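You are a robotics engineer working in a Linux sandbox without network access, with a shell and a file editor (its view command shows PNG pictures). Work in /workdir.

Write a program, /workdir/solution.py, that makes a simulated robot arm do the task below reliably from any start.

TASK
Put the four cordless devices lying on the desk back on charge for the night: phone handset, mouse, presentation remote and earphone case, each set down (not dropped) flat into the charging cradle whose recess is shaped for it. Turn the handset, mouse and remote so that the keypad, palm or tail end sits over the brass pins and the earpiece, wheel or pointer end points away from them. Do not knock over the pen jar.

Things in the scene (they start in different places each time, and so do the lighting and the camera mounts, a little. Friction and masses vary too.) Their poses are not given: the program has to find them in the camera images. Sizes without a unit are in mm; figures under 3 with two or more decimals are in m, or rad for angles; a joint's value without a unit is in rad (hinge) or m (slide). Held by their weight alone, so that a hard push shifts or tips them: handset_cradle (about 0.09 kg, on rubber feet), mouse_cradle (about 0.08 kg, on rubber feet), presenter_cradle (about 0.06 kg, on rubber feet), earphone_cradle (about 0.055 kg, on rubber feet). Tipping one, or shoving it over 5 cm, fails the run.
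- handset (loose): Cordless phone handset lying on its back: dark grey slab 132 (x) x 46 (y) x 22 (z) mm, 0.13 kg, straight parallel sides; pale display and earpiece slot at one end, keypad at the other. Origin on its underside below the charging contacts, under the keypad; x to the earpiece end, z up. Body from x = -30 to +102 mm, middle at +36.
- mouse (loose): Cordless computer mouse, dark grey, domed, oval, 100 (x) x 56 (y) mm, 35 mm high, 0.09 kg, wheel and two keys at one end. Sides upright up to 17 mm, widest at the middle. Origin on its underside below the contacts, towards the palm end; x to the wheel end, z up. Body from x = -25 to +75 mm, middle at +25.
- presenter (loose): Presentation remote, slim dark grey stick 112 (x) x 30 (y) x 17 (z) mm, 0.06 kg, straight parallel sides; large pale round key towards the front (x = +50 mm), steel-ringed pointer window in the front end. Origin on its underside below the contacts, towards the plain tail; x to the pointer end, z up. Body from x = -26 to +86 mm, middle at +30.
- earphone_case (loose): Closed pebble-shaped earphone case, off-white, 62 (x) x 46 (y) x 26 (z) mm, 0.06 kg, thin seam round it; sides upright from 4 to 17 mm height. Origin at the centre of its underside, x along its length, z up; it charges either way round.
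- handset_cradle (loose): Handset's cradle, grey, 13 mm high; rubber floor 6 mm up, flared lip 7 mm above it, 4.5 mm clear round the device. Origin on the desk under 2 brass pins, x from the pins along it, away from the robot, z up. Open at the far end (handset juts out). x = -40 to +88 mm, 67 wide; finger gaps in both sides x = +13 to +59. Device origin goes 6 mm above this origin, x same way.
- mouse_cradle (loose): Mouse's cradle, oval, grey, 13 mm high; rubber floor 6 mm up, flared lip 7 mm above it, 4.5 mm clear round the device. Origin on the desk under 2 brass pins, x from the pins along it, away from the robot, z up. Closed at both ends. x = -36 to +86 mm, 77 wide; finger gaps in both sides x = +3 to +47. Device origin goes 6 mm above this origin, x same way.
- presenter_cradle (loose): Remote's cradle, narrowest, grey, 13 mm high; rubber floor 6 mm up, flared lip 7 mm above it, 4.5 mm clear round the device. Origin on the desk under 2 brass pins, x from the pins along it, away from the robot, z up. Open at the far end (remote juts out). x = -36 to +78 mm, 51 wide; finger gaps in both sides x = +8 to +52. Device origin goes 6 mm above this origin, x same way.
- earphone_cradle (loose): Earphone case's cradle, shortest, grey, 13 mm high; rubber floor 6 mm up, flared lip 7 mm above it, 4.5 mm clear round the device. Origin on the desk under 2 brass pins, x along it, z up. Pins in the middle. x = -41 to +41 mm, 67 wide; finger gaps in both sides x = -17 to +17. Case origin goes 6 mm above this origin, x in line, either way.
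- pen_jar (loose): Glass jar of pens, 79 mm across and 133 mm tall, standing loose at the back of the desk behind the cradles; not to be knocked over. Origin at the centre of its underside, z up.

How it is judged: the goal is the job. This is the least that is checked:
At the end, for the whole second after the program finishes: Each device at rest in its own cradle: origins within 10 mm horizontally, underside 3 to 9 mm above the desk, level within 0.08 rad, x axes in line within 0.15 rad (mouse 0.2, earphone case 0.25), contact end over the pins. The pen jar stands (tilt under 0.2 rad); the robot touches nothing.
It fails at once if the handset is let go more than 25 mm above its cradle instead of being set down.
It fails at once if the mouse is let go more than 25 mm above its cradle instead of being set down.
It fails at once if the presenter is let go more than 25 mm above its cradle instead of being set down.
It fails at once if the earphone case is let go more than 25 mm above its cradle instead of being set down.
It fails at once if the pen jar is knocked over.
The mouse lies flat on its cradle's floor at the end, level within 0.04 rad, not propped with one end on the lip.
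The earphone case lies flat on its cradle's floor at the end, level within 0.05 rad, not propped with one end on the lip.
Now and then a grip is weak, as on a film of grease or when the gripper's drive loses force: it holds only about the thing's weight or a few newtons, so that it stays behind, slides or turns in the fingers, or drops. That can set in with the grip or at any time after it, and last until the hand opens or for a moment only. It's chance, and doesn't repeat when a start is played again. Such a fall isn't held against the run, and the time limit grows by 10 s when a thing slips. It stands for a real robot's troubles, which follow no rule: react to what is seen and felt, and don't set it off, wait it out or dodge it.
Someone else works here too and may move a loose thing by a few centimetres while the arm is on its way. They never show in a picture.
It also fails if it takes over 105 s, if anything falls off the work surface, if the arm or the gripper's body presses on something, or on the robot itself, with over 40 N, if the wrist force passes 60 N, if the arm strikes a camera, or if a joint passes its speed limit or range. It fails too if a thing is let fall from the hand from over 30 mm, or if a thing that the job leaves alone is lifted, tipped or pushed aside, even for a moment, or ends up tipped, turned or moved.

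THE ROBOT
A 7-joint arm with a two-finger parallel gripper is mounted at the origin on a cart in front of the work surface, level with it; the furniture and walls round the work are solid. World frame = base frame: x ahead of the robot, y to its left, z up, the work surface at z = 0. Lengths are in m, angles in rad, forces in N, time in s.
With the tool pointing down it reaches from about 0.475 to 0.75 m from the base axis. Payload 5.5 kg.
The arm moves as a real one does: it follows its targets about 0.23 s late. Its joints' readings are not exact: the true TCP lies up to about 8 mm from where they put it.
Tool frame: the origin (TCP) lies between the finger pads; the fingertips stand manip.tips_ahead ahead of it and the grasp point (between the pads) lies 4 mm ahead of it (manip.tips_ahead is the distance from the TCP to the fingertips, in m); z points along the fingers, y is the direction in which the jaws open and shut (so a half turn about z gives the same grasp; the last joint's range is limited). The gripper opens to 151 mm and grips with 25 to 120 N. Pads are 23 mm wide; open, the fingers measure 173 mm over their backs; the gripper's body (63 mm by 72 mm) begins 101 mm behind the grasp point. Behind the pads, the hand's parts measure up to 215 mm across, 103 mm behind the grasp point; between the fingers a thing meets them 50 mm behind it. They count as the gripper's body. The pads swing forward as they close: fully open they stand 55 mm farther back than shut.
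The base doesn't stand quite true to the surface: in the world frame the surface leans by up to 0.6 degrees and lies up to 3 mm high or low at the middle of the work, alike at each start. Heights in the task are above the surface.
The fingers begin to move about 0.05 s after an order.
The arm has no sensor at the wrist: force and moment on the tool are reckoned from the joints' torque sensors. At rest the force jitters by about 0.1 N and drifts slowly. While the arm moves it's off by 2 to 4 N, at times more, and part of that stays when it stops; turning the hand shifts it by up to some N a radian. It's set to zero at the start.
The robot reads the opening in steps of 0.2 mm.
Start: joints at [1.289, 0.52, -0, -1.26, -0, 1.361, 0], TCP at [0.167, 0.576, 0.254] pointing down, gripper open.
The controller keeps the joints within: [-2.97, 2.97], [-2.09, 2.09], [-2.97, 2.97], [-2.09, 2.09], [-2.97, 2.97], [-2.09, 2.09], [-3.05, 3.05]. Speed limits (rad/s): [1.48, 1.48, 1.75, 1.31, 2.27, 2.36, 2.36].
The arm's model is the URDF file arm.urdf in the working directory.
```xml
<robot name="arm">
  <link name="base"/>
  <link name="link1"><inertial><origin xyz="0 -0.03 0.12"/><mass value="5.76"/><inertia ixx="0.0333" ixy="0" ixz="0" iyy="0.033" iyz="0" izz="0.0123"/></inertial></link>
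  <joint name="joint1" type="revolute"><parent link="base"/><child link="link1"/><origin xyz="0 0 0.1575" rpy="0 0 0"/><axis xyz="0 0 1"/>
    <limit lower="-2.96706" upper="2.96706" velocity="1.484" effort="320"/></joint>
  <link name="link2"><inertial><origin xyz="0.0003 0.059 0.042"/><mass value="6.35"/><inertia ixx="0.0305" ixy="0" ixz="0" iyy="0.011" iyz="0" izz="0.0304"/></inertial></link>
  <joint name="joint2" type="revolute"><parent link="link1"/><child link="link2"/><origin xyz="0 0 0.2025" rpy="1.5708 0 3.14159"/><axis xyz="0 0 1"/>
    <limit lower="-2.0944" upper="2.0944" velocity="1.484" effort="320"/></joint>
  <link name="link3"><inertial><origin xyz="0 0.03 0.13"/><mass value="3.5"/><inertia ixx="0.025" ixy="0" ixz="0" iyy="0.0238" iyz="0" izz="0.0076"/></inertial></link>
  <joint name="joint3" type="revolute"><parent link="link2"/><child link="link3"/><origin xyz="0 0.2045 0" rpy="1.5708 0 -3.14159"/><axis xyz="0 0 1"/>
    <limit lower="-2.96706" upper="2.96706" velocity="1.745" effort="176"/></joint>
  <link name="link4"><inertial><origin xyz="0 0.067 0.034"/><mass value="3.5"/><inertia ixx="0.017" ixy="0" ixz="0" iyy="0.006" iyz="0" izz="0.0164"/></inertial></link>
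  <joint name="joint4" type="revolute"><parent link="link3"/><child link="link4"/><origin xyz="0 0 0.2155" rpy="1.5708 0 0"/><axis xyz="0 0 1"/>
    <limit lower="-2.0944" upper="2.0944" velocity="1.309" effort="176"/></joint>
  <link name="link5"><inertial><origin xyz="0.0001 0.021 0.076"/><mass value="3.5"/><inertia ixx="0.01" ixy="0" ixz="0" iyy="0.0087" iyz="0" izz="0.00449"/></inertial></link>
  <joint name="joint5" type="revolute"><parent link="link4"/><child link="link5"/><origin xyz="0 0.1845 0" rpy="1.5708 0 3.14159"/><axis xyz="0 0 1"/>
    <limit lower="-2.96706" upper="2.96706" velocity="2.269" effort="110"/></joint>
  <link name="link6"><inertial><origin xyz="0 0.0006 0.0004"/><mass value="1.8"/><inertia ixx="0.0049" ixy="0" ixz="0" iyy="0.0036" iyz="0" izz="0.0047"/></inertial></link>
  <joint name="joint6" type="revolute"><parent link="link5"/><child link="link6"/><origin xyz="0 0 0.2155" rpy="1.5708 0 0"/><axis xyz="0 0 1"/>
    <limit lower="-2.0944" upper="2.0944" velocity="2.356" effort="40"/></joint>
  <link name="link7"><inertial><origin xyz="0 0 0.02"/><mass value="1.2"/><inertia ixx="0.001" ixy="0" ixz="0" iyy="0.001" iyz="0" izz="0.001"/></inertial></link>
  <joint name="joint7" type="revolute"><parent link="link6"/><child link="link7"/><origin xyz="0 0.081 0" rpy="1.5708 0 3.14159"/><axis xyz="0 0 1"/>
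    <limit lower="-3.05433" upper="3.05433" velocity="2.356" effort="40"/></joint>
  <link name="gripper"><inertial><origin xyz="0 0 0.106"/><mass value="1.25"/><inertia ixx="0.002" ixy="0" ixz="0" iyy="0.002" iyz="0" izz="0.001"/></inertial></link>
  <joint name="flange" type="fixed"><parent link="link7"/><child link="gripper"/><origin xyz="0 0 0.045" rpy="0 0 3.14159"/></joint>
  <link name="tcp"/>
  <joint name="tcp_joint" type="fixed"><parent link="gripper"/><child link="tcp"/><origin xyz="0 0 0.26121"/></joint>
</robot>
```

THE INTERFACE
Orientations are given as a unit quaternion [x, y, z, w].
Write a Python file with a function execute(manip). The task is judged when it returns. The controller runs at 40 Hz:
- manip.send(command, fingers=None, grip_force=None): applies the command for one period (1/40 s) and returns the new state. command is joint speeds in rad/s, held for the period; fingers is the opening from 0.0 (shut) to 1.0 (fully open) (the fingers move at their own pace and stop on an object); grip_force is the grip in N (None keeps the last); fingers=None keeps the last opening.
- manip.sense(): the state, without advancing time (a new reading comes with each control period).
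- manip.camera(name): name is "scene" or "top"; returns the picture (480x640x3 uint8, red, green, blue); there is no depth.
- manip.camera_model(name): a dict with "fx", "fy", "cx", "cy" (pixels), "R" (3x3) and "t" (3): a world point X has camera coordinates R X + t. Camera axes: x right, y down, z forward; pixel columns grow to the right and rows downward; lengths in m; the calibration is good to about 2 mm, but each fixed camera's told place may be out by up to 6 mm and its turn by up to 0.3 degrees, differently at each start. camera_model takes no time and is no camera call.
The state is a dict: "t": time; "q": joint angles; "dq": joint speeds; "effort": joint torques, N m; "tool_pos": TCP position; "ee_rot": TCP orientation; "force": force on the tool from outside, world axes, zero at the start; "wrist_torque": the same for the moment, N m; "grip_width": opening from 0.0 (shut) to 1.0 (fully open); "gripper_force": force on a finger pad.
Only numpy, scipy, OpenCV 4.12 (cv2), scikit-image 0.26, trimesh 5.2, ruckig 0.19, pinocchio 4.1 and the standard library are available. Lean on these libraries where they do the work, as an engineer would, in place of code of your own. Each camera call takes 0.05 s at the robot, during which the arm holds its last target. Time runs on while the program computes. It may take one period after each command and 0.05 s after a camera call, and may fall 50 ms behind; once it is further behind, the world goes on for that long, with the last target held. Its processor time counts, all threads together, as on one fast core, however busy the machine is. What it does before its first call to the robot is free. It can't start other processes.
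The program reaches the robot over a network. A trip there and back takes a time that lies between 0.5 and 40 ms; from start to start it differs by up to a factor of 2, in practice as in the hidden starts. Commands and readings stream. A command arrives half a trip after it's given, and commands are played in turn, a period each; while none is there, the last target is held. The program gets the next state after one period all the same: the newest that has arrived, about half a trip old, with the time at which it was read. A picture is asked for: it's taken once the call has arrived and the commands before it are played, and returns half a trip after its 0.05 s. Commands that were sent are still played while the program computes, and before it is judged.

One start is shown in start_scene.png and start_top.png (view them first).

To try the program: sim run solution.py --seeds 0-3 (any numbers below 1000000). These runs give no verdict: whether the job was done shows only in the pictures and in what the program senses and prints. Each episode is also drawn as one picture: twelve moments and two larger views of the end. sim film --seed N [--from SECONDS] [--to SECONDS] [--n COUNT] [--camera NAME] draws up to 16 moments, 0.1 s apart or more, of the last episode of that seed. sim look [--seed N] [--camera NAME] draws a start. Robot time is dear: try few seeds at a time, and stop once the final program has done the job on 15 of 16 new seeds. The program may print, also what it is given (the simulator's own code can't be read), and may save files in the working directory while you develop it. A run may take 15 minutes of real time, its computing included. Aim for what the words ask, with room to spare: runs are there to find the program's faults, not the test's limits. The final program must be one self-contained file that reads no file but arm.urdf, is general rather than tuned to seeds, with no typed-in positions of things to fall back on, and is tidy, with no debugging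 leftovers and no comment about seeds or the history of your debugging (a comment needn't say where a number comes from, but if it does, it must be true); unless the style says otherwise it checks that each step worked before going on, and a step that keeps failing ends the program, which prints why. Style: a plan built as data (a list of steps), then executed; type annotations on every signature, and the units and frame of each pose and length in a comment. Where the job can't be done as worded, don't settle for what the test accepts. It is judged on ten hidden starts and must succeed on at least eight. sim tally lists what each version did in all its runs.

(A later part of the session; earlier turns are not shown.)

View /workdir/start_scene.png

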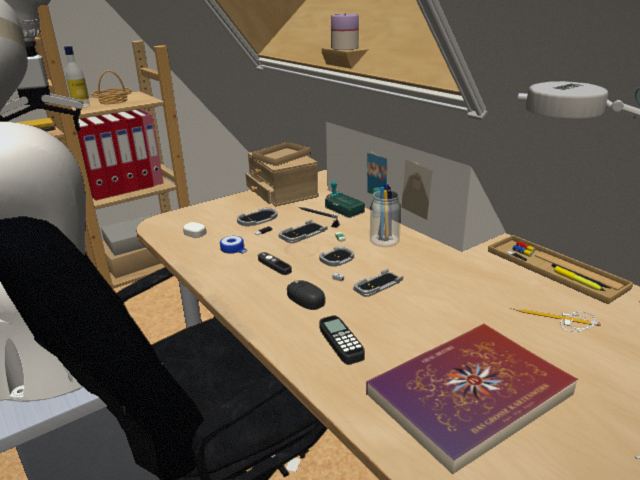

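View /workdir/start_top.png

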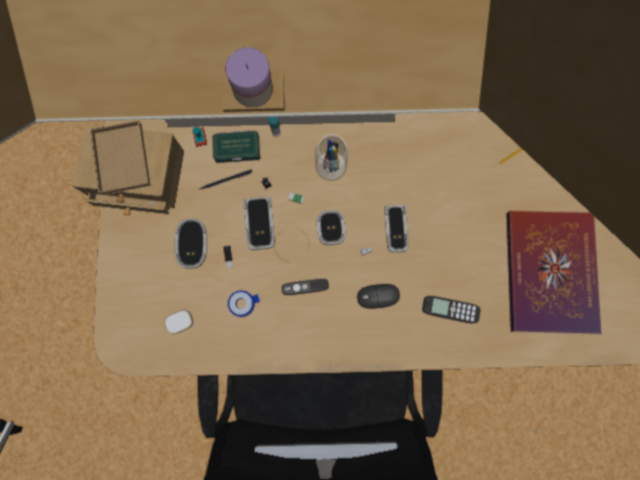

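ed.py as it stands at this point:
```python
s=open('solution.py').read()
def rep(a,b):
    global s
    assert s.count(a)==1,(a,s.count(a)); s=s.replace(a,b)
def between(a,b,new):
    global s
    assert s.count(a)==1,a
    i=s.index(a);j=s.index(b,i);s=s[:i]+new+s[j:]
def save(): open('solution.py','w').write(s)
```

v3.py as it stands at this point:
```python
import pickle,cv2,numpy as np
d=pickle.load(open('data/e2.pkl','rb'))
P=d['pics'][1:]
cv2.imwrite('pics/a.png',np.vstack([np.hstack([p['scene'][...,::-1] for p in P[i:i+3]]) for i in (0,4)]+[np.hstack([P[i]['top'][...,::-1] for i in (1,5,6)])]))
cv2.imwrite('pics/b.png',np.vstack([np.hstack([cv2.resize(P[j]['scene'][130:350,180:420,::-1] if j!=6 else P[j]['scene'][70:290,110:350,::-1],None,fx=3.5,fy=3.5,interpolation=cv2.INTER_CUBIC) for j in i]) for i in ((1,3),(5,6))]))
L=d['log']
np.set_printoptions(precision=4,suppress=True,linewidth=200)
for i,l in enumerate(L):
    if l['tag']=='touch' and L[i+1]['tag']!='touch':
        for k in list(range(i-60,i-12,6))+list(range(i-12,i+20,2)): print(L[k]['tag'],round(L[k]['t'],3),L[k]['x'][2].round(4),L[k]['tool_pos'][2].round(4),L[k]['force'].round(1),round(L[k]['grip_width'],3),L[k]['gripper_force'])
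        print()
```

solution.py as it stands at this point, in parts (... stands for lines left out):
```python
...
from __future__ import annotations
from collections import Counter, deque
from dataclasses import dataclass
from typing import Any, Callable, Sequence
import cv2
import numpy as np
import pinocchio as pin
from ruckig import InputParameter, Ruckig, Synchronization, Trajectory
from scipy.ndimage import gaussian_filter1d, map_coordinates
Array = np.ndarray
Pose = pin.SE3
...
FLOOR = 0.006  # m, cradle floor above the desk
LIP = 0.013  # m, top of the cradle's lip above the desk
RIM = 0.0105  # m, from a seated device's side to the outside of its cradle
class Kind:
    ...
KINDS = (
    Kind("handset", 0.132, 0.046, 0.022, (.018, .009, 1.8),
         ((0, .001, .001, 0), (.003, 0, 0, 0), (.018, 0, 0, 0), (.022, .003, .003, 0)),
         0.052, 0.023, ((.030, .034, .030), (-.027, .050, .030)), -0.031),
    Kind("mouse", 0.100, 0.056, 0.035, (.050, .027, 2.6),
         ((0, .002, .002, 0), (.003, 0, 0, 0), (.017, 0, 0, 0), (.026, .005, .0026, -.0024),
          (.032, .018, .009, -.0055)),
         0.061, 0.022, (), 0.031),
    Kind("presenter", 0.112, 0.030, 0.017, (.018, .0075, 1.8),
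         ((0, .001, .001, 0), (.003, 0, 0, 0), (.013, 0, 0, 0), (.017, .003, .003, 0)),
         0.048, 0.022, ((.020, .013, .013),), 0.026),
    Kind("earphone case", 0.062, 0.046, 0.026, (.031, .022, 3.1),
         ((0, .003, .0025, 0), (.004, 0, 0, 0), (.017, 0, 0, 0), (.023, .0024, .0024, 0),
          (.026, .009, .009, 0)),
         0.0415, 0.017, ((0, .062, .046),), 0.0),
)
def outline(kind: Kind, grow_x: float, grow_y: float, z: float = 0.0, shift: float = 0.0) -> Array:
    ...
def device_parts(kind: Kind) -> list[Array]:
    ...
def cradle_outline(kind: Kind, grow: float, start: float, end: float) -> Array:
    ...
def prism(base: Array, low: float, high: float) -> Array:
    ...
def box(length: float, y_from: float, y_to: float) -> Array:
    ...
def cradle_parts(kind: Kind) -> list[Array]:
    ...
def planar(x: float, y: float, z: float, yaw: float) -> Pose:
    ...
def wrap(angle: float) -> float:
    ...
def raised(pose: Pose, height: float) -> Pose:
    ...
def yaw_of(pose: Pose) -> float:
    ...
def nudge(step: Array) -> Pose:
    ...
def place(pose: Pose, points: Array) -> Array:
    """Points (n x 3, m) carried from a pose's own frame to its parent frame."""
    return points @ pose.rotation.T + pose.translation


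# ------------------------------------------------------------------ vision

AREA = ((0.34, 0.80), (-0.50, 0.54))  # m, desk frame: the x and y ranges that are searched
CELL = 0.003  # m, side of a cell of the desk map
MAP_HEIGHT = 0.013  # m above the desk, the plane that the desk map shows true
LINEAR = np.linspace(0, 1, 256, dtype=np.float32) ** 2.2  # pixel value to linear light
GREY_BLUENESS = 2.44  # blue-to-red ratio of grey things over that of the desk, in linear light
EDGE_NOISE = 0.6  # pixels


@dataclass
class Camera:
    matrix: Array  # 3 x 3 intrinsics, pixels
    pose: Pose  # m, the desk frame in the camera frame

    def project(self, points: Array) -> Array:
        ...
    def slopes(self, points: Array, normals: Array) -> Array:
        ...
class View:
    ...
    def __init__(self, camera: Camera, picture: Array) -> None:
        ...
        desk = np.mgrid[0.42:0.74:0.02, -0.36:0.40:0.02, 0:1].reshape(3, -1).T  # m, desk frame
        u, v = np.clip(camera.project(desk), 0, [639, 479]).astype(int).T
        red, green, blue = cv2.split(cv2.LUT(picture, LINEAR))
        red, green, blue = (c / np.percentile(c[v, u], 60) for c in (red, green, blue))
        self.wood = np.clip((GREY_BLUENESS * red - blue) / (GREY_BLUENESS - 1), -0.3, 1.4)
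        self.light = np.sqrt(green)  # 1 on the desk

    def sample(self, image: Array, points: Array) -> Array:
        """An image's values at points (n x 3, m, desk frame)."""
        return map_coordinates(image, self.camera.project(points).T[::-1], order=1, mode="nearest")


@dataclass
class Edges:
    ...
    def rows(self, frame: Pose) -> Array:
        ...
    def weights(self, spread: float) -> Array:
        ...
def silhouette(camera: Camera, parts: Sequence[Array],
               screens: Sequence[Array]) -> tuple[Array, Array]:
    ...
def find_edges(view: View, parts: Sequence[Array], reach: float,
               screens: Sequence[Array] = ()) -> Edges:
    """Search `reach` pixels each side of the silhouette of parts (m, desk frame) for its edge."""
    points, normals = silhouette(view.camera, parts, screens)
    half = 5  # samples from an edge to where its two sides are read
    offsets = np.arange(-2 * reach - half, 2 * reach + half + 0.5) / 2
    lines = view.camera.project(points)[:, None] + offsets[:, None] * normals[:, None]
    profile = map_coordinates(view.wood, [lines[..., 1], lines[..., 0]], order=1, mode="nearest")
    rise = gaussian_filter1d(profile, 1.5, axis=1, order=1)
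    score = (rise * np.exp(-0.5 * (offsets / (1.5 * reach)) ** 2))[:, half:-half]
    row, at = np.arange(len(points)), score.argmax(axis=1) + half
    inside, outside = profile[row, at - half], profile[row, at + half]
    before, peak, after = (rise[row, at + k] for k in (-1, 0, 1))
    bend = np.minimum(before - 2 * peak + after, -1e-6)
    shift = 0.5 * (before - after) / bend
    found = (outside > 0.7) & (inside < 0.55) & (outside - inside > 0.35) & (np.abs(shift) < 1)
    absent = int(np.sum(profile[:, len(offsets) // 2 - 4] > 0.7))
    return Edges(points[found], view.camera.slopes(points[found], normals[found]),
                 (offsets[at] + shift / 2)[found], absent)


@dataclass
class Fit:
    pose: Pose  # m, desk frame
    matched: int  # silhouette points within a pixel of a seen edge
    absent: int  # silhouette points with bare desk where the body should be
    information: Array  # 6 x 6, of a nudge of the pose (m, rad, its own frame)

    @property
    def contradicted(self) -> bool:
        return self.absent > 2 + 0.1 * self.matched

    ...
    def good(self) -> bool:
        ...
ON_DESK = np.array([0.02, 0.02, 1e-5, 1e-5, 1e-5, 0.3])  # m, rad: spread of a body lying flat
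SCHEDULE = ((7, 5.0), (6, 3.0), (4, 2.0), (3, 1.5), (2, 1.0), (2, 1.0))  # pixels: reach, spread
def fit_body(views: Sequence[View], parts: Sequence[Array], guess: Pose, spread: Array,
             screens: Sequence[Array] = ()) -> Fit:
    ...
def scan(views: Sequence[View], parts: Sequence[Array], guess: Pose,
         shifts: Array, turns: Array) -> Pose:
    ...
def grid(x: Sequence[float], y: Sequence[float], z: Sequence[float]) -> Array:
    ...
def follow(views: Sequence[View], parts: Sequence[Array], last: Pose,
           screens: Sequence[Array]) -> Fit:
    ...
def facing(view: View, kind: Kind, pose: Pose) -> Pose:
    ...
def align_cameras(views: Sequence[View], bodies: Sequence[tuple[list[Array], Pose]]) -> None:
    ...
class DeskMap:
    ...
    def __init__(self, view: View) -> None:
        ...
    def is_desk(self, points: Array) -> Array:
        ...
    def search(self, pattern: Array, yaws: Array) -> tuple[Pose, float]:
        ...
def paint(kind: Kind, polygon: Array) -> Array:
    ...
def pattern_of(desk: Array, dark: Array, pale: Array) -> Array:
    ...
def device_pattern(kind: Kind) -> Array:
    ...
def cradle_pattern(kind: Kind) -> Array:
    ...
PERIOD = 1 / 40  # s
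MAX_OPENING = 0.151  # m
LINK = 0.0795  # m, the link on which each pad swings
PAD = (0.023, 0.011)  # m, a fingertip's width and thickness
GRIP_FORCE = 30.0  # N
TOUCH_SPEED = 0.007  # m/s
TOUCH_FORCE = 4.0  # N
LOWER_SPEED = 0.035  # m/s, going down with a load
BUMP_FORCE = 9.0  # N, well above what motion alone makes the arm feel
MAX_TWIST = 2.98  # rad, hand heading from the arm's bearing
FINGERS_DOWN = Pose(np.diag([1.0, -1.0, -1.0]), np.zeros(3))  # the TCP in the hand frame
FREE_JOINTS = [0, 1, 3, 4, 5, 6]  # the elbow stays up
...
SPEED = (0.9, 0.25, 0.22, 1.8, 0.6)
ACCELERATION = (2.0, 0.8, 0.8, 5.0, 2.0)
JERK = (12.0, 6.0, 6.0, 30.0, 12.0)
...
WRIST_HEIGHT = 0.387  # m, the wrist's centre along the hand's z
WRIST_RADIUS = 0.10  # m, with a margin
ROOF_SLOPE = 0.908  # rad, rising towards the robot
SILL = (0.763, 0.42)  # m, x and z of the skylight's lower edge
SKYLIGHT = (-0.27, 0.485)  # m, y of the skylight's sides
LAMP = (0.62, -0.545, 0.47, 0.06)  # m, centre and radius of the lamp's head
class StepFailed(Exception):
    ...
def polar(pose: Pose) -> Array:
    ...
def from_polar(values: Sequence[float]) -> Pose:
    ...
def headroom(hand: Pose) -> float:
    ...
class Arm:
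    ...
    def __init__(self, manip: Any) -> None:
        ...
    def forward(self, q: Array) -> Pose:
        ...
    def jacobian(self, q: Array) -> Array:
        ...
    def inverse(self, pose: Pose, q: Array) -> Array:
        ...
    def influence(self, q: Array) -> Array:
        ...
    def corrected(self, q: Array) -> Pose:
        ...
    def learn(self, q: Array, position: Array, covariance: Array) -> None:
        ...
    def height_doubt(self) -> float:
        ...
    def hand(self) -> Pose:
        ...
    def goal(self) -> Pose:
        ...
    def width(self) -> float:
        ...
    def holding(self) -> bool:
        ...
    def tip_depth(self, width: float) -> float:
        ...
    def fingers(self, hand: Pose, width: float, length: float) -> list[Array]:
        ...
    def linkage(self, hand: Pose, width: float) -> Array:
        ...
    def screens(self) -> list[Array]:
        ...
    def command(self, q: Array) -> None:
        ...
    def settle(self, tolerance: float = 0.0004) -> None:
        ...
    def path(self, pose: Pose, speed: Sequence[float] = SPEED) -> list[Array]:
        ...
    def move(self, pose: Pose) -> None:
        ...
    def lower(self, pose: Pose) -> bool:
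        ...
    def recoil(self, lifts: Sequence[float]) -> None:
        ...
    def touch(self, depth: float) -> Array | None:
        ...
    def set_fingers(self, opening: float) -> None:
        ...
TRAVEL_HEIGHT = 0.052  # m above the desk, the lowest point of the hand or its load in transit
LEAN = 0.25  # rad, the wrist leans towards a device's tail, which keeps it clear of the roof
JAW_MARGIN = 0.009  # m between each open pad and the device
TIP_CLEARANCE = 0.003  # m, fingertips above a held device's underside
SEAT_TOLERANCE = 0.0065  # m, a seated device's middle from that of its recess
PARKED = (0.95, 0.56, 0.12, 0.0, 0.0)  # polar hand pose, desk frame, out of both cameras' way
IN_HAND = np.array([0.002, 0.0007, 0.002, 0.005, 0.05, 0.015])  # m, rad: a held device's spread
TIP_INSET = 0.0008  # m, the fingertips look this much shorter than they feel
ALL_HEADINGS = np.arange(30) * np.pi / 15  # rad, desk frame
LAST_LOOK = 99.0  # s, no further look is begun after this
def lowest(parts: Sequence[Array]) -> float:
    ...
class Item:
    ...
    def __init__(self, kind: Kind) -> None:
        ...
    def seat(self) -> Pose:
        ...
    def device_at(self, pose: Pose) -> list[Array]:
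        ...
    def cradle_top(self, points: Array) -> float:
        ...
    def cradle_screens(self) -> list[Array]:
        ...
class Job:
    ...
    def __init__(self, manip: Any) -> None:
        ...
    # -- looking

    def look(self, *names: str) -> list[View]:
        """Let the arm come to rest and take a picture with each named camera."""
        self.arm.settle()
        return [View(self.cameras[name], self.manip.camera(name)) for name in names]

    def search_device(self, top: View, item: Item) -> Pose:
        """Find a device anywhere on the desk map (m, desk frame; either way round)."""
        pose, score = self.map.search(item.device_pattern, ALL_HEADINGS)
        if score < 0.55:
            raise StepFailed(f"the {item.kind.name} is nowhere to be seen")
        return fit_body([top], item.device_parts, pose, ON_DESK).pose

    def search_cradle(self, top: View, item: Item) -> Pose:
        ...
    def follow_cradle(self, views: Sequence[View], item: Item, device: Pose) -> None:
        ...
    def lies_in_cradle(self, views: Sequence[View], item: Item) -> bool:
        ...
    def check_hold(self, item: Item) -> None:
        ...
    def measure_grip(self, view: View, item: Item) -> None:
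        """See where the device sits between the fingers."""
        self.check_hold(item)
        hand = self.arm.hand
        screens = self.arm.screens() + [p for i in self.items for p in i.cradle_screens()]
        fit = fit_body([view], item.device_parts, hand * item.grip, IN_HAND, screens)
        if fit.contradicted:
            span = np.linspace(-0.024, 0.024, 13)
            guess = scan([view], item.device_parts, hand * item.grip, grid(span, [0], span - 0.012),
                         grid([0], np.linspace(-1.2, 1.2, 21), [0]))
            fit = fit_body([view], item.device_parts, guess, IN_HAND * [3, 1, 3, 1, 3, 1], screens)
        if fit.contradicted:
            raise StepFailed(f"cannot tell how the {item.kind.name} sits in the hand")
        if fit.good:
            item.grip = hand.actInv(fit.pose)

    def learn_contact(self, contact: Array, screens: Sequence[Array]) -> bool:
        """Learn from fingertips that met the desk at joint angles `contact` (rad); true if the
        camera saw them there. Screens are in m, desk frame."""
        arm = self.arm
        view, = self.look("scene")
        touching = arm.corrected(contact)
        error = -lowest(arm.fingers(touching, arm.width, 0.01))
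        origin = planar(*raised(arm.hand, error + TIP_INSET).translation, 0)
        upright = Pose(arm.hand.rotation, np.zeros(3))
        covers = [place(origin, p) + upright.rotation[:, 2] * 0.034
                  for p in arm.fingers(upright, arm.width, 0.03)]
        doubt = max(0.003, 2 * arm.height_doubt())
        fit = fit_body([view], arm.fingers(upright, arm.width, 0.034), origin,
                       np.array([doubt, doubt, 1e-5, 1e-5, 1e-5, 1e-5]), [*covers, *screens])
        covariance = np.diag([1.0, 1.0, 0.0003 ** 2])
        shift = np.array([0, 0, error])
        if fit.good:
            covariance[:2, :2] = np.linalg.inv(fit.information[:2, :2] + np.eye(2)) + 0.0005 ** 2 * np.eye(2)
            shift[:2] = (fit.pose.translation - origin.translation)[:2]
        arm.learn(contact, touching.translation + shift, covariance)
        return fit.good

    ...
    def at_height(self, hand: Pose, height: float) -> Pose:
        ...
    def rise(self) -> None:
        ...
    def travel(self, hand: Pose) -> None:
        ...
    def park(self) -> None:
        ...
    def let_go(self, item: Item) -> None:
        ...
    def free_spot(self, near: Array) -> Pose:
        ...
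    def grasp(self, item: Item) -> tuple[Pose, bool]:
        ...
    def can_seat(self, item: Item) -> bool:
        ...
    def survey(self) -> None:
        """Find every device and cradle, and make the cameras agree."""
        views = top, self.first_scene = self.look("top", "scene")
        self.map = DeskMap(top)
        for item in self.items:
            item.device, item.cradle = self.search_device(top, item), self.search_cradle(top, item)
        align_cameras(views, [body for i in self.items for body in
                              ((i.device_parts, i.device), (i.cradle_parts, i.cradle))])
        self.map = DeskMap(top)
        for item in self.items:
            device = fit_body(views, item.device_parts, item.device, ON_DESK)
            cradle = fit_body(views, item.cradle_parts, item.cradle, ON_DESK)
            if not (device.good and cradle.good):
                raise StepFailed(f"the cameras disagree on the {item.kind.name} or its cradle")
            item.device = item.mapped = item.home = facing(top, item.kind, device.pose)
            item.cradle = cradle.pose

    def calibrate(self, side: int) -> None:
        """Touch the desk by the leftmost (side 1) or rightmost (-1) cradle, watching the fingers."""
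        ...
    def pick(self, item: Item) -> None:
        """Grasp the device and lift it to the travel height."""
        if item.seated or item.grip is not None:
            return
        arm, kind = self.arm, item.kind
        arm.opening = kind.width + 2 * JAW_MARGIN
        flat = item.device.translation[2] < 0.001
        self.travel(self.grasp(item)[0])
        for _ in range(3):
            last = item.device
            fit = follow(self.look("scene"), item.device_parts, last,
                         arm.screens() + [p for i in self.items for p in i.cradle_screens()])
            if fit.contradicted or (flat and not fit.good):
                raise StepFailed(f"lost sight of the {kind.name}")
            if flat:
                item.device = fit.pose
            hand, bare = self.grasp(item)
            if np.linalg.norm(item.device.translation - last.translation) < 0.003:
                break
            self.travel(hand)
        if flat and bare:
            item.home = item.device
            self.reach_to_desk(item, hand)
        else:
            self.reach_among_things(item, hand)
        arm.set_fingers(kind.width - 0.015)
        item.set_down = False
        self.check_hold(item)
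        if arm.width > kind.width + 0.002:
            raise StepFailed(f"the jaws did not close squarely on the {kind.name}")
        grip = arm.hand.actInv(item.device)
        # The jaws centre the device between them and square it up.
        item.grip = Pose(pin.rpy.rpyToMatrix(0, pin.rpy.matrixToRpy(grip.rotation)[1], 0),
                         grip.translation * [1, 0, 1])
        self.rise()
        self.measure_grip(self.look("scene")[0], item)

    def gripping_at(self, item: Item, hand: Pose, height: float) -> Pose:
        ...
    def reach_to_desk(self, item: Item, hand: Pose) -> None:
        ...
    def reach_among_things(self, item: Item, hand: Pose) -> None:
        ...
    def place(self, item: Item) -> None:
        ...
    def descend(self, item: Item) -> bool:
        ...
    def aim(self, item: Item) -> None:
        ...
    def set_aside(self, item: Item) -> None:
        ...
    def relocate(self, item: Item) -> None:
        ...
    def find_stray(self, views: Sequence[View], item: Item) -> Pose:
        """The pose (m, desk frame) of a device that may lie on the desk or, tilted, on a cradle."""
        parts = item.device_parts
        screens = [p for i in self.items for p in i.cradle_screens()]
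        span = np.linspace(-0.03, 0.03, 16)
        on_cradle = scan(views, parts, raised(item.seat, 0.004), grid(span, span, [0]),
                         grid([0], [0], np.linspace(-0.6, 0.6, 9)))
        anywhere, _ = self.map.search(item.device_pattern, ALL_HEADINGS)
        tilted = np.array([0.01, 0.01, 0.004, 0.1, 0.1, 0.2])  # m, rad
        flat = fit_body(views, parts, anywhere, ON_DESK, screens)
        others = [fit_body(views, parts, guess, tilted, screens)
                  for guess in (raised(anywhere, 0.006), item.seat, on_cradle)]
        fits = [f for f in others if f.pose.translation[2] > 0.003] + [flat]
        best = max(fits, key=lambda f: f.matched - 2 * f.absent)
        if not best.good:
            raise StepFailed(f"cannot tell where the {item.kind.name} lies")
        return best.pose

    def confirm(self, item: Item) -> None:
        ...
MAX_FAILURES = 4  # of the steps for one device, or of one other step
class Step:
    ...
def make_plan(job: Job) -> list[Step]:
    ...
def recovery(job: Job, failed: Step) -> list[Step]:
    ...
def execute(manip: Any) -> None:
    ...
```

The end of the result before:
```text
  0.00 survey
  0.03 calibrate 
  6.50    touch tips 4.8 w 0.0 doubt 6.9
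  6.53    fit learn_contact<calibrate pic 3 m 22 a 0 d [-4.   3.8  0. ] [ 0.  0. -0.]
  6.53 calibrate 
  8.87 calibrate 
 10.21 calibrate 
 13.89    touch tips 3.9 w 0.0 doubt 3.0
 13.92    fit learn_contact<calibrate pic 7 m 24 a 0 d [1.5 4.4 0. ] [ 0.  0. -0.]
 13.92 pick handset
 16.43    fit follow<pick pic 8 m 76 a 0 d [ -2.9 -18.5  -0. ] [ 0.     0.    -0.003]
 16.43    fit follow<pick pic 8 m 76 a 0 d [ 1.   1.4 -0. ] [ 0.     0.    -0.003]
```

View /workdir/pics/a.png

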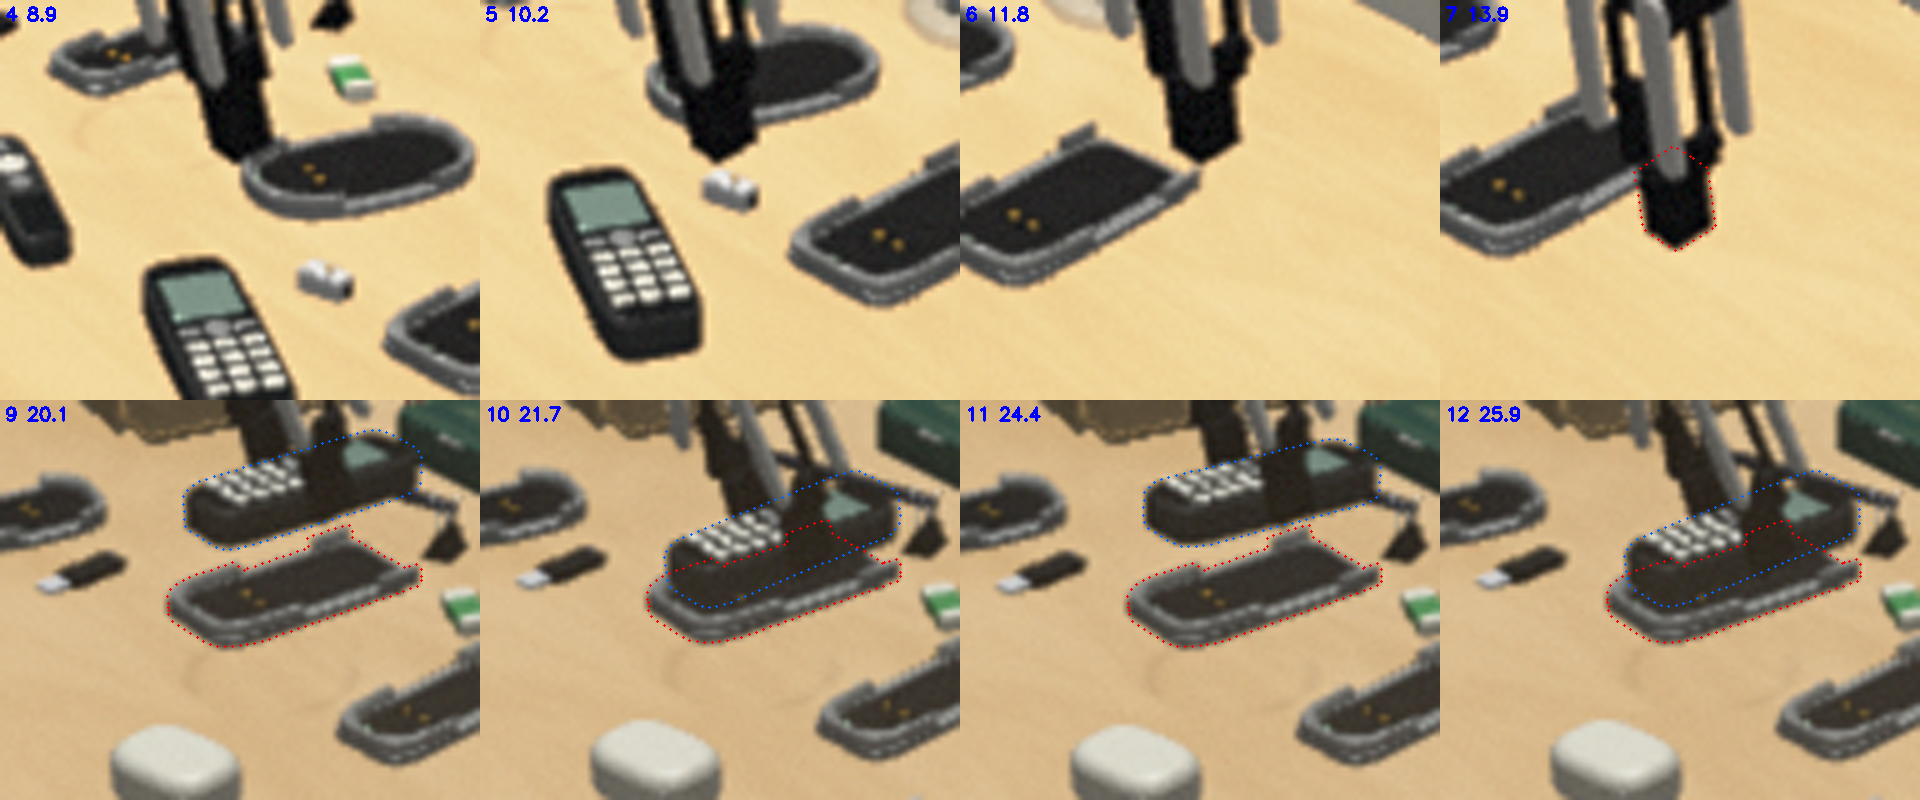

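```bash
cd /workdir; export OMP_NUM_THREADS=1; python3 - <<'E'
from ed import *
rep("    pose: Pose  # m, the desk frame in the camera frame\n","    pose: Pose  # m, the desk frame in the camera frame\n    clutter: Array | None = None  # image mask of other things, whose edges would mislead\n")
rep("    def sample(self",'''    def note_clutter(self, bodies: Sequence[Array]) -> None:
        """Mark all that is neither desk nor one of some convex parts (m, desk frame) as clutter."""
        mask = np.uint8(self.wood < 0.5)
        for cloud in bodies:
            hull = cv2.convexHull(np.int32(self.camera.project(cloud).round()))
            cv2.fillConvexPoly(mask, hull, 0)
            cv2.polylines(mask, [hull], True, 0, 4)
        self.camera.clutter = cv2.dilate(mask, np.ones((3, 3), np.uint8))

    def sample(self''')
rep("    absent = int(",'''    if view.camera.clutter is not None:
        found &= map_coordinates(view.camera.clutter, lines[row, at].T[::-1], order=0) == 0
    absent = int(''')
rep('''            item.cradle = cradle.pose
''','''            item.cradle = cradle.pose
        for view in views:
            view.note_clutter(self.surroundings(None))
''')
rep("    def search_device(",'''    def surroundings(self, item: Item | None) -> list[Array]:
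        """The parts of all cradles and of all devices but this one (m, desk frame)."""
        return [part for other in self.items for part in
                other.cradle_screens() + (other.device_at(other.device) if other is not item else [])]

    def search_device(''')
between("        hand = self.arm.hand\n        screens","    def learn_contact",'''        parts, hand = item.device_parts, self.arm.hand
        screens = self.arm.screens() + self.surroundings(item)
        firm = fit_body([view], parts, hand * item.grip, HELD_FIRMLY, screens)
        guess = firm.pose
        if firm.contradicted:
            span = np.linspace(-0.024, 0.024, 13)
            guess = scan([view], parts, hand * item.grip, grid(span, [0], span - 0.012),
                         grid([0], np.linspace(-1.2, 1.2, 21), [0]))
        slipped = fit_body([view], parts, guess, SLIPPED, screens)
        fit = slipped if slipped.good and slipped.support > firm.support + 5 else firm
        if fit.contradicted:
            raise StepFailed(f"cannot tell how the {item.kind.name} sits in the hand")
        if fit.good:
            item.grip = hand.actInv(fit.pose)

''')
between("IN_HAND = ","TIP_INSET",'''# Spread of a held device's pose about where it last was (m, rad, body frame).
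HELD_FIRMLY = np.array([0.002, 0.0005, 0.0012, 0.004, 0.012, 0.012])
SLIPPED = np.array([0.006, 0.0005, 0.006, 0.004, 0.2, 0.012])
''')
rep("    @property\n    def contradicted","    @property\n    def support(self) -> int:\n        return self.matched - 2 * self.absent\n\n    @property\n    def contradicted")
rep("key=lambda f: f.matched - 2 * f.absent","key=lambda f: f.support")
rep('''last,
                         arm.screens() + [p for i in self.items for p in i.cradle_screens()])''','''last,
                         arm.screens() + self.surroundings(item))''')
rep("        screens = [p for i in self.items for p in i.cradle_screens()]\n","        screens = self.surroundings(item)\n")
save()
E
cat > mis.py <<'E'

# test harness: stage a mishap once for some devices
_done=set();_desc=Job.descend;_pl=Job.place
_rng=np.random.default_rng()
def descend(self,item):
    if item.kind.name in MIS and item.kind.name not in _done:
        _done.add(item.kind.name);arm=self.arm
        self.aim(item)
        dx,dy,yaw=_rng.uniform(-1,1,3)*MIS[item.kind.name]
        print('staged',item.kind.name,round(dx,3),round(dy,3),round(yaw,2))
        arm.move(self.at_height(item.seat*planar(dx,dy,0,yaw)*item.grip.inverse(),.018));arm.settle()
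        arm.set_fingers(item.kind.width+.02);self.rise();arm.set_fingers(item.kind.width-.015)
    return _desc(self,item)
Job.descend=descend
E
for m in "{'handset':[.02,.025,.4],'earphone case':[.012,.015,.4]}" "{'mouse':[.015,.02,.4],'presenter':[.015,.015,.3]}"; do (cat solution.py rec.py; echo "MIS=$m"; cat mis.py) > dev.py; sim run dev.py --seeds 8-9; done
```

```text
seed 8: ran (6.23 s, 4.32 s of it while the program computed)
  peaks (forces smoothed over 0.04 s; joint_speed as a share of its limit): {'wrist_N': 0.03, 'joint_speed': 0.0}
  printed:
    0.0 s: survey failed: the cameras disagree on the handset or its cradle
    1.3 s: survey failed: the cameras disagree on the handset or its cradle
    2.4 s: survey failed: the cameras disagree on the handset or its cradle
    3.7 s: survey failed: the cameras disagree on the handset or its cradle
    Giving up: the cameras disagree on the handset or its cradle.
    log 23623873
seed 9: ran (100.15 s, 1.69 s of it while the program computed)
  peaks (forces smoothed over 0.04 s; joint_speed as a share of its limit): {'wrist_N': 18.74, 'joint_speed': 0.8}; upsets: ['handset was moved 22 mm at 13.2 s']
  printed:
    staged handset 0.008 0.001 -0.37
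    25.4 s: place failed: the handset is not in the hand
    staged earphone case 0.0 -0.002 0.06
    80.6 s: place failed: the earphone case is not in the hand
    98.6 s: all four devices are on charge.
    log 23745709
seed 8 drawn, picture: /workdir/pics/film_23_8.png
seed 9 drawn, picture: /workdir/pics/film_23_9.png
2 run
seed 8: ran (6.2 s, 4.28 s of it while the program computed)
  peaks (forces smoothed over 0.04 s; joint_speed as a share of its limit): {'wrist_N': 0.03, 'joint_speed': 0.0}
  printed:
    0.0 s: survey failed: the cameras disagree on the handset or its cradle
    1.2 s: survey failed: the cameras disagree on the handset or its cradle
    2.5 s: survey failed: the cameras disagree on the handset or its cradle
    3.7 s: survey failed: the cameras disagree on the handset or its cradle
    Giving up: the cameras disagree on the handset or its cradle.
    log 23761858
seed 9: stopped at 105.01 s: out of time (105.01 s, 1.91 s of it while the program computed)
  peaks (forces smoothed over 0.04 s; joint_speed as a share of its limit): {'wrist_N': 18.68, 'joint_speed': 0.8}; upsets: ['handset was moved 22 mm at 13.2 s']
  printed:
    staged mouse -0.002 0.014 -0.31
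    39.9 s: place failed: the mouse is not in the hand
    staged presenter 0.01 -0.005 -0.18
    67.7 s: place failed: the presenter is not in the hand
    89.5 s: place failed: the presenter does not go down into its cradle
    log 23897316
seed 8 drawn, picture: /workdir/pics/film_25_8.png
seed 9 drawn, picture: /workdir/pics/film_25_9.png
2 run
```

```bash
cd /workdir; sed -n '/place handset/,/pick mouse/p' data/r23745709.txt | grep -v follow_cradle; echo;  sed -n '/place mouse/,$p' data/r23897316.txt | grep -v follow_cradle; python3 - <<'E'
import pickle,cv2,numpy as np
d=pickle.load(open('data/r23623873.pkl','rb'))
cv2.imwrite('pics/b.png',cv2.resize(np.hstack([d['pics'][i][2][...,::-1] for i in (0,1)]),None,fx=1.5,fy=1.5))
print([ (f[1],f[2][0].mean(0).round(3)) for f in d['fits'][:10]])
E
```

View /workdir/pics/b.png

```text
 19.93 place handset
 22.77    fit measure_grip<w pic 10 m 24 a 0 d [-0.3  0.  -0.5] [0.    0.011 0.011]
 22.77    fit measure_grip<w pic 10 m 23 a 0 d [-0.3  0.  -0.3] [0.    0.014 0.007]
 22.77    grip [ -3.1   0.  -24.6] [0.003 0.269 0.007] w 43.0 F 30.9
 25.36 set_aside handset
 25.75 relocate handset
 28.30    fit lies_in_cradle<relocate pic 13 m 44 a 21 d [14.4  9.3  0. ] [ 0.     0.    -0.328]
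 28.30    fit find_stray<relocate pic 13 m 38 a 7 d [-2.2  1.   0. ] [-0.    -0.     0.016]
 28.30    fit find_stray<relocate pic 13 m 89 a 0 d [-5.5  1.9  7.2] [-0.001  0.005  0.024]
 28.30    fit find_stray<relocate pic 13 m 79 a 0 d [5.  0.1 8.5] [-0.013  0.027 -0.319]
 28.30    fit find_stray<relocate pic 13 m 89 a 0 d [ 0.2 -0.7  3.3] [-0.006  0.005 -0.05 ]
 28.30 pick handset
 31.23    fit follow<pick pic 14 m 44 a 0 d [ 0.8  0.2 -0. ] [0.   0.   0.01]
 31.23 reach_among_things handset 
 34.40    touch none
 35.83    fit measure_grip<w pic 15 m 40 a 0 d [ 0.9 -0.1 -0.8] [-0.     0.013 -0.001]
 35.83    fit measure_grip<w pic 15 m 40 a 0 d [ 0.1  0.  -0.1] [-0.     0.005  0.003]
 35.83    grip [ -2.9  -0.1 -25. ] [-0.     0.268 -0.001] w 42.8 F 36.5
 35.83 place handset
 36.81    fit measure_grip<w pic 16 m 25 a 0 d [ 0.5 -0.1 -0.7] [-0.    -0.003  0.008]
 36.81    fit measure_grip<w pic 16 m 25 a 0 d [ 0.3  0.  -0.3] [-0.    -0.003  0.004]
 36.81    grip [ -2.6  -0.2 -25.8] [0.002 0.265 0.007] w 42.8 F 36.5
 38.40    fit measure_grip<w pic 17 m 20 a 0 d [-0.2 -0.1 -0.8] [ 0.    -0.002  0.004]
 38.40    fit measure_grip<w pic 17 m 20 a 0 d [-0.   0.  -0.2] [ 0.    -0.002  0.   ]
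 38.40    grip [ -2.9  -0.3 -26.5] [0.003 0.263 0.011] w 42.8 F 36.5
 40.44    touch tips 11.6 w 42.8 doubt 0.7 (array([0.1, 0.1, 6.6]), array([ 0.,  0., -0.]))
 40.44 let_go handset
 41.84    fit lies_in_cradle<place pic 18 m 30 a 0 d [-0.1 -0.  -0. ] [ 0.     0.    -0.008]
 41.84 pick mouse

 34.31 place mouse
 37.34    fit measure_grip<w pic 16 m 36 a 0 d [ 0.3 -0.  -0.5] [ 0.     0.007 -0.001]
 37.34    fit measure_grip<w pic 16 m 35 a 0 d [-0.1 -0.  -0.2] [0.    0.01  0.001]
 37.34    grip [ -2.8  -0.1 -22.4] [0.    0.259 0.   ] w 53.3 F 31.5
 39.93 set_aside mouse
 40.33 relocate mouse
 42.60    fit lies_in_cradle<relocate pic 19 m 38 a 0 d [-0.8 14.6  0. ] [ 0.    -0.    -0.246]
 42.60    fit find_stray<relocate pic 19 m 5 a 46 d [ 1.  -1.9  0. ] [ 0.    -0.    -0.025]
 42.60    fit find_stray<relocate pic 19 m 6 a 17 d [  0.   11.7 -13.8] [ 0.16  -0.249 -0.132]
 42.60    fit find_stray<relocate pic 19 m 46 a 0 d [-2.6 13.2  4.9] [ 0.022  0.061 -0.35 ]
 42.60    fit find_stray<relocate pic 19 m 46 a 0 d [-0.3 -1.2  1. ] [ 0.021  0.057 -0.064]
 42.60 pick mouse
 45.23    fit follow<pick pic 20 m 26 a 0 d [0.2 0.1 0. ] [-0.     0.    -0.005]
 45.23 reach_among_things mouse 
 48.15    touch none
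 49.58    fit measure_grip<w pic 21 m 43 a 0 d [ 0.4 -0.1 -0.7] [ 0.001 -0.002  0.001]
 49.58    fit measure_grip<w pic 21 m 43 a 0 d [ 0.1  0.  -0.1] [ 0.    -0.003  0.   ]
 49.58    grip [ -3.4  -0.1 -24.1] [0.001 0.309 0.001] w 53.7 F 31.4
 49.58 place mouse
 50.69    fit measure_grip<w pic 22 m 38 a 0 d [ 0.1 -0.  -0.2] [ 0.    -0.001  0.005]
 50.69    fit measure_grip<w pic 22 m 38 a 0 d [ 0.  0. -0.] [0.    0.001 0.004]
 50.69    grip [ -3.4  -0.1 -24.4] [0.003 0.308 0.006] w 53.7 F 31.4
 52.31    fit measure_grip<w pic 23 m 13 a 0 d [-0.1  0.   0.1] [-0.    -0.     0.002]
 52.31    fit measure_grip<w pic 23 m 13 a 0 d [-0.   0.   0.1] [-0.    -0.005  0.002]
 52.31    grip [ -3.5  -0.  -24.3] [0.003 0.307 0.009] w 53.7 F 31.4
 54.23    touch tips 11.9 w 53.7 doubt 0.7 (array([-0.1,  0.1,  7.7]), array([0.001, 0.   , 0.   ]))
 54.23 let_go mouse
 55.60    fit lies_in_cradle<place pic 24 m 14 a 0 d [0.3 1.2 0. ] [-0.    -0.    -0.005]
 55.60 pick presenter
 58.99    fit follow<pick pic 25 m 49 a 0 d [-0.2  0.2 -0. ] [ 0.     0.    -0.002]
 60.73    touch tips 0.3 w 48.0 doubt 0.3
 60.75    fit learn_contact<reach_to_desk pic 26 m 28 a 0 d [-0.3 -0.8 -0. ] [-0.  0. -0.]
 62.69    fit measure_grip<w pic 27 m 17 a 0 d [0.7 0.  0.4] [-0.     0.002 -0.   ]
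 62.69    fit measure_grip<w pic 27 m 17 a 0 d [ 0.1  0.  -0. ] [-0.     0.002  0.   ]
 62.69    grip [ -2.6   0.  -25.3] [-0.     0.252 -0.   ] w 26.6 F 30.2
 62.69 place presenter
 65.16    fit measure_grip<w pic 28 m 22 a 0 d [ 2.1 -0.2 -1.1] [-0.    -0.001  0.003]
 65.16    fit measure_grip<w pic 28 m 22 a 0 d [ 0.2  0.  -0.7] [-0.     0.013 -0.   ]
 65.16    grip [ -0.9  -0.2 -26.9] [0.001 0.251 0.003] w 26.6 F 30.2
 67.65 set_aside presenter
 68.04 relocate presenter
 69.82    fit lies_in_cradle<relocate pic 31 m 31 a 2 d [ 8.3 -3.7  0. ] [ 0.     0.    -0.182]
 69.82    fit find_stray<relocate pic 31 m 30 a 5 d [-0.5 -2.4  0. ] [0.    0.    0.052]
 69.82    fit find_stray<relocate pic 31 m 34 a 0 d [-1.7 -7.   0.3] [-0.049 -0.023  0.11 ]
 69.82    fit find_stray<relocate pic 31 m 34 a 0 d [ 7.8 -4.8  1.2] [-0.057  0.    -0.173]
 69.82    fit find_stray<relocate pic 31 m 33 a 0 d [ 1.2  6.6 -1.1] [-0.1    0.025 -0.121]
 69.82 pick presenter
 71.98    fit follow<pick pic 32 m 20 a 0 d [0.2 0.1 0. ] [-0.    -0.     0.003]
 71.98 reach_among_things presenter 
 75.04    touch none
 76.49    fit measure_grip<w pic 33 m 12 a 0 d [2.3 0.1 1.8] [-0.001  0.003  0.   ]
 76.49    fit measure_grip<w pic 33 m 16 a 2 d [0.1 0.  5.3] [-0.    -0.022  0.   ]
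 76.49    grip [ -2.2   0.1 -30.4] [-0.    0.23  0.  ] w 27.8 F 29.7
 76.49 place presenter
 77.48    fit measure_grip<w pic 34 m 17 a 0 d [0.4 0.2 2.1] [-0.001  0.004 -0.001]
 77.48    fit measure_grip<w pic 34 m 15 a 3 d [0.1 0.  3.9] [-0.    -0.061 -0.   ]
 77.48    grip [ -1.3   0.3 -28.4] [-0.001  0.234 -0.001] w 27.8 F 29.7
 79.15    fit measure_grip<w pic 35 m 9 a 0 d [-1.3 -0.1 -2.1] [-0.    -0.009  0.008]
 79.15    fit measure_grip<w pic 35 m 10 a 0 d [-0.3  0.   0.8] [-0.    -0.076 -0.001]
 79.15    grip [ -1.3   0.3 -28.4] [-0.001  0.234 -0.001] w 27.8 F 29.7
 80.72    touch tips 15.2 w 27.8 doubt 0.6 (array([-0.1,  0.1, 10.2]), array([-0.001,  0.   , -0.   ]))
 81.84    fit measure_grip<w pic 36 m 16 a 0 d [-0.2  0.1  1.4] [-0.     0.001 -0.001]
 81.84    fit measure_grip<w pic 36 m 16 a 1 d [-0.   0.   2.7] [-0.    -0.064  0.   ]
 81.84    grip [ -1.2   0.4 -27.1] [-0.002  0.235 -0.002] w 27.8 F 29.7
 83.51    fit measure_grip<w pic 37 m 8 a 0 d [-0.9 -0.2 -2.2] [-0.   -0.01  0.01]
 83.51    fit measure_grip<w pic 37 m 9 a 0 d [-0.9 -0.  -3.2] [-0.    -0.008 -0.   ]
 83.51    grip [ -1.2   0.4 -27.1] [-0.002  0.235 -0.002] w 27.8 F 29.7
 84.88    touch tips 15.2 w 27.8 doubt 0.6 (array([-0.1,  0. , 11.5]), array([-0.002,  0.   , -0.   ]))
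 86.00    fit measure_grip<w pic 38 m 16 a 0 d [-0.3  0.1  0.5] [-0.    -0.001 -0.   ]
 86.00    fit measure_grip<w pic 38 m 16 a 1 d [0.4 0.  1.6] [-0.    -0.051  0.   ]
 86.00    grip [ -1.4   0.5 -26.5] [-0.002  0.234 -0.002] w 27.8 F 29.7
 87.64    fit measure_grip<w pic 39 m 8 a 0 d [-0.6 -0.2 -2.3] [-0.   -0.01  0.01]
 87.64    fit measure_grip<w pic 39 m 11 a 0 d [-1.3 -0.  -4.2] [-0.     0.016 -0.   ]
 87.64    grip [ -1.4   0.5 -26.5] [-0.002  0.234 -0.002] w 27.8 F 29.7
 88.92    touch tips 15.3 w 27.8 doubt 0.6 (array([-0.1,  0. , 12. ]), array([-0.002,  0.   , -0.   ]))
 89.55 set_aside presenter
 94.55    touch tips 7.5 w 27.8 doubt 0.2 (array([-144.4, -249.6,    4.3]), array([-0.002, -0.   ,  1.105]))
 94.55 let_go presenter
 95.47 relocate presenter
 97.67    fit lies_in_cradle<relocate pic 41 m 10 a 6 d [ -9.8 -12.   -0. ] [-0.    -0.    -0.009]
 97.67    fit find_stray<relocate pic 41 m 127 a 0 d [-1.8  0.2 -0. ] [0.    0.    0.021]
 97.67    fit find_stray<relocate pic 41 m 126 a 0 d [-1.8  0.1 -6.3] [-0.009  0.012  0.019]
 97.67    fit find_stray<relocate pic 41 m 3 a 0 d [-10.1  -7.1  -5.5] [-0.     0.062  0.093]
 97.67    fit find_stray<relocate pic 41 m 7 a 0 d [ 2.2 -1.4 -8. ] [-0.015  0.145 -0.068]
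 97.67 pick presenter
100.22    fit follow<pick pic 42 m 50 a 0 d [ 0.1  0.3 -0. ] [ 0.     0.    -0.002]
101.96    touch tips 0.2 w 48.0 doubt 0.2
101.98    fit learn_contact<reach_to_desk pic 43 m 27 a 0 d [ 0.4 -0.2 -0. ] [ 0.  0. -0.]
103.92    fit measure_grip<w pic 44 m 18 a 0 d [0.7 0.  0.4] [-0.     0.002 -0.001]
103.92    fit measure_grip<w pic 44 m 18 a 0 d [0.2 0.  0. ] [-0.    -0.001 -0.   ]
103.92    grip [ -2.6   0.  -25.4] [-0.     0.252 -0.001] w 26.6 F 30.2
103.92 place presenter
[('search_device<survey', array([0.427, 0.379, 0.011])), ('search_cradle<survey', array([0.599, 0.3  , 0.004])), ('search_device<survey', array([ 0.441, -0.304,  0.016])), ('search_cradle<survey', array([0.622, 0.302, 0.004])), ('search_device<survey', array([0.464, 0.195, 0.008])), ('search_cradle<survey', array([ 0.617, -0.205,  0.004])), ('search_device<survey', array([0.497, 0.001, 0.014])), ('search_cradle<survey', array([0.634, 0.129, 0.004])), ('survey<w', array([0.428, 0.373, 0.011])), ('survey<w', array([0.599, 0.295, 0.004]))]
```

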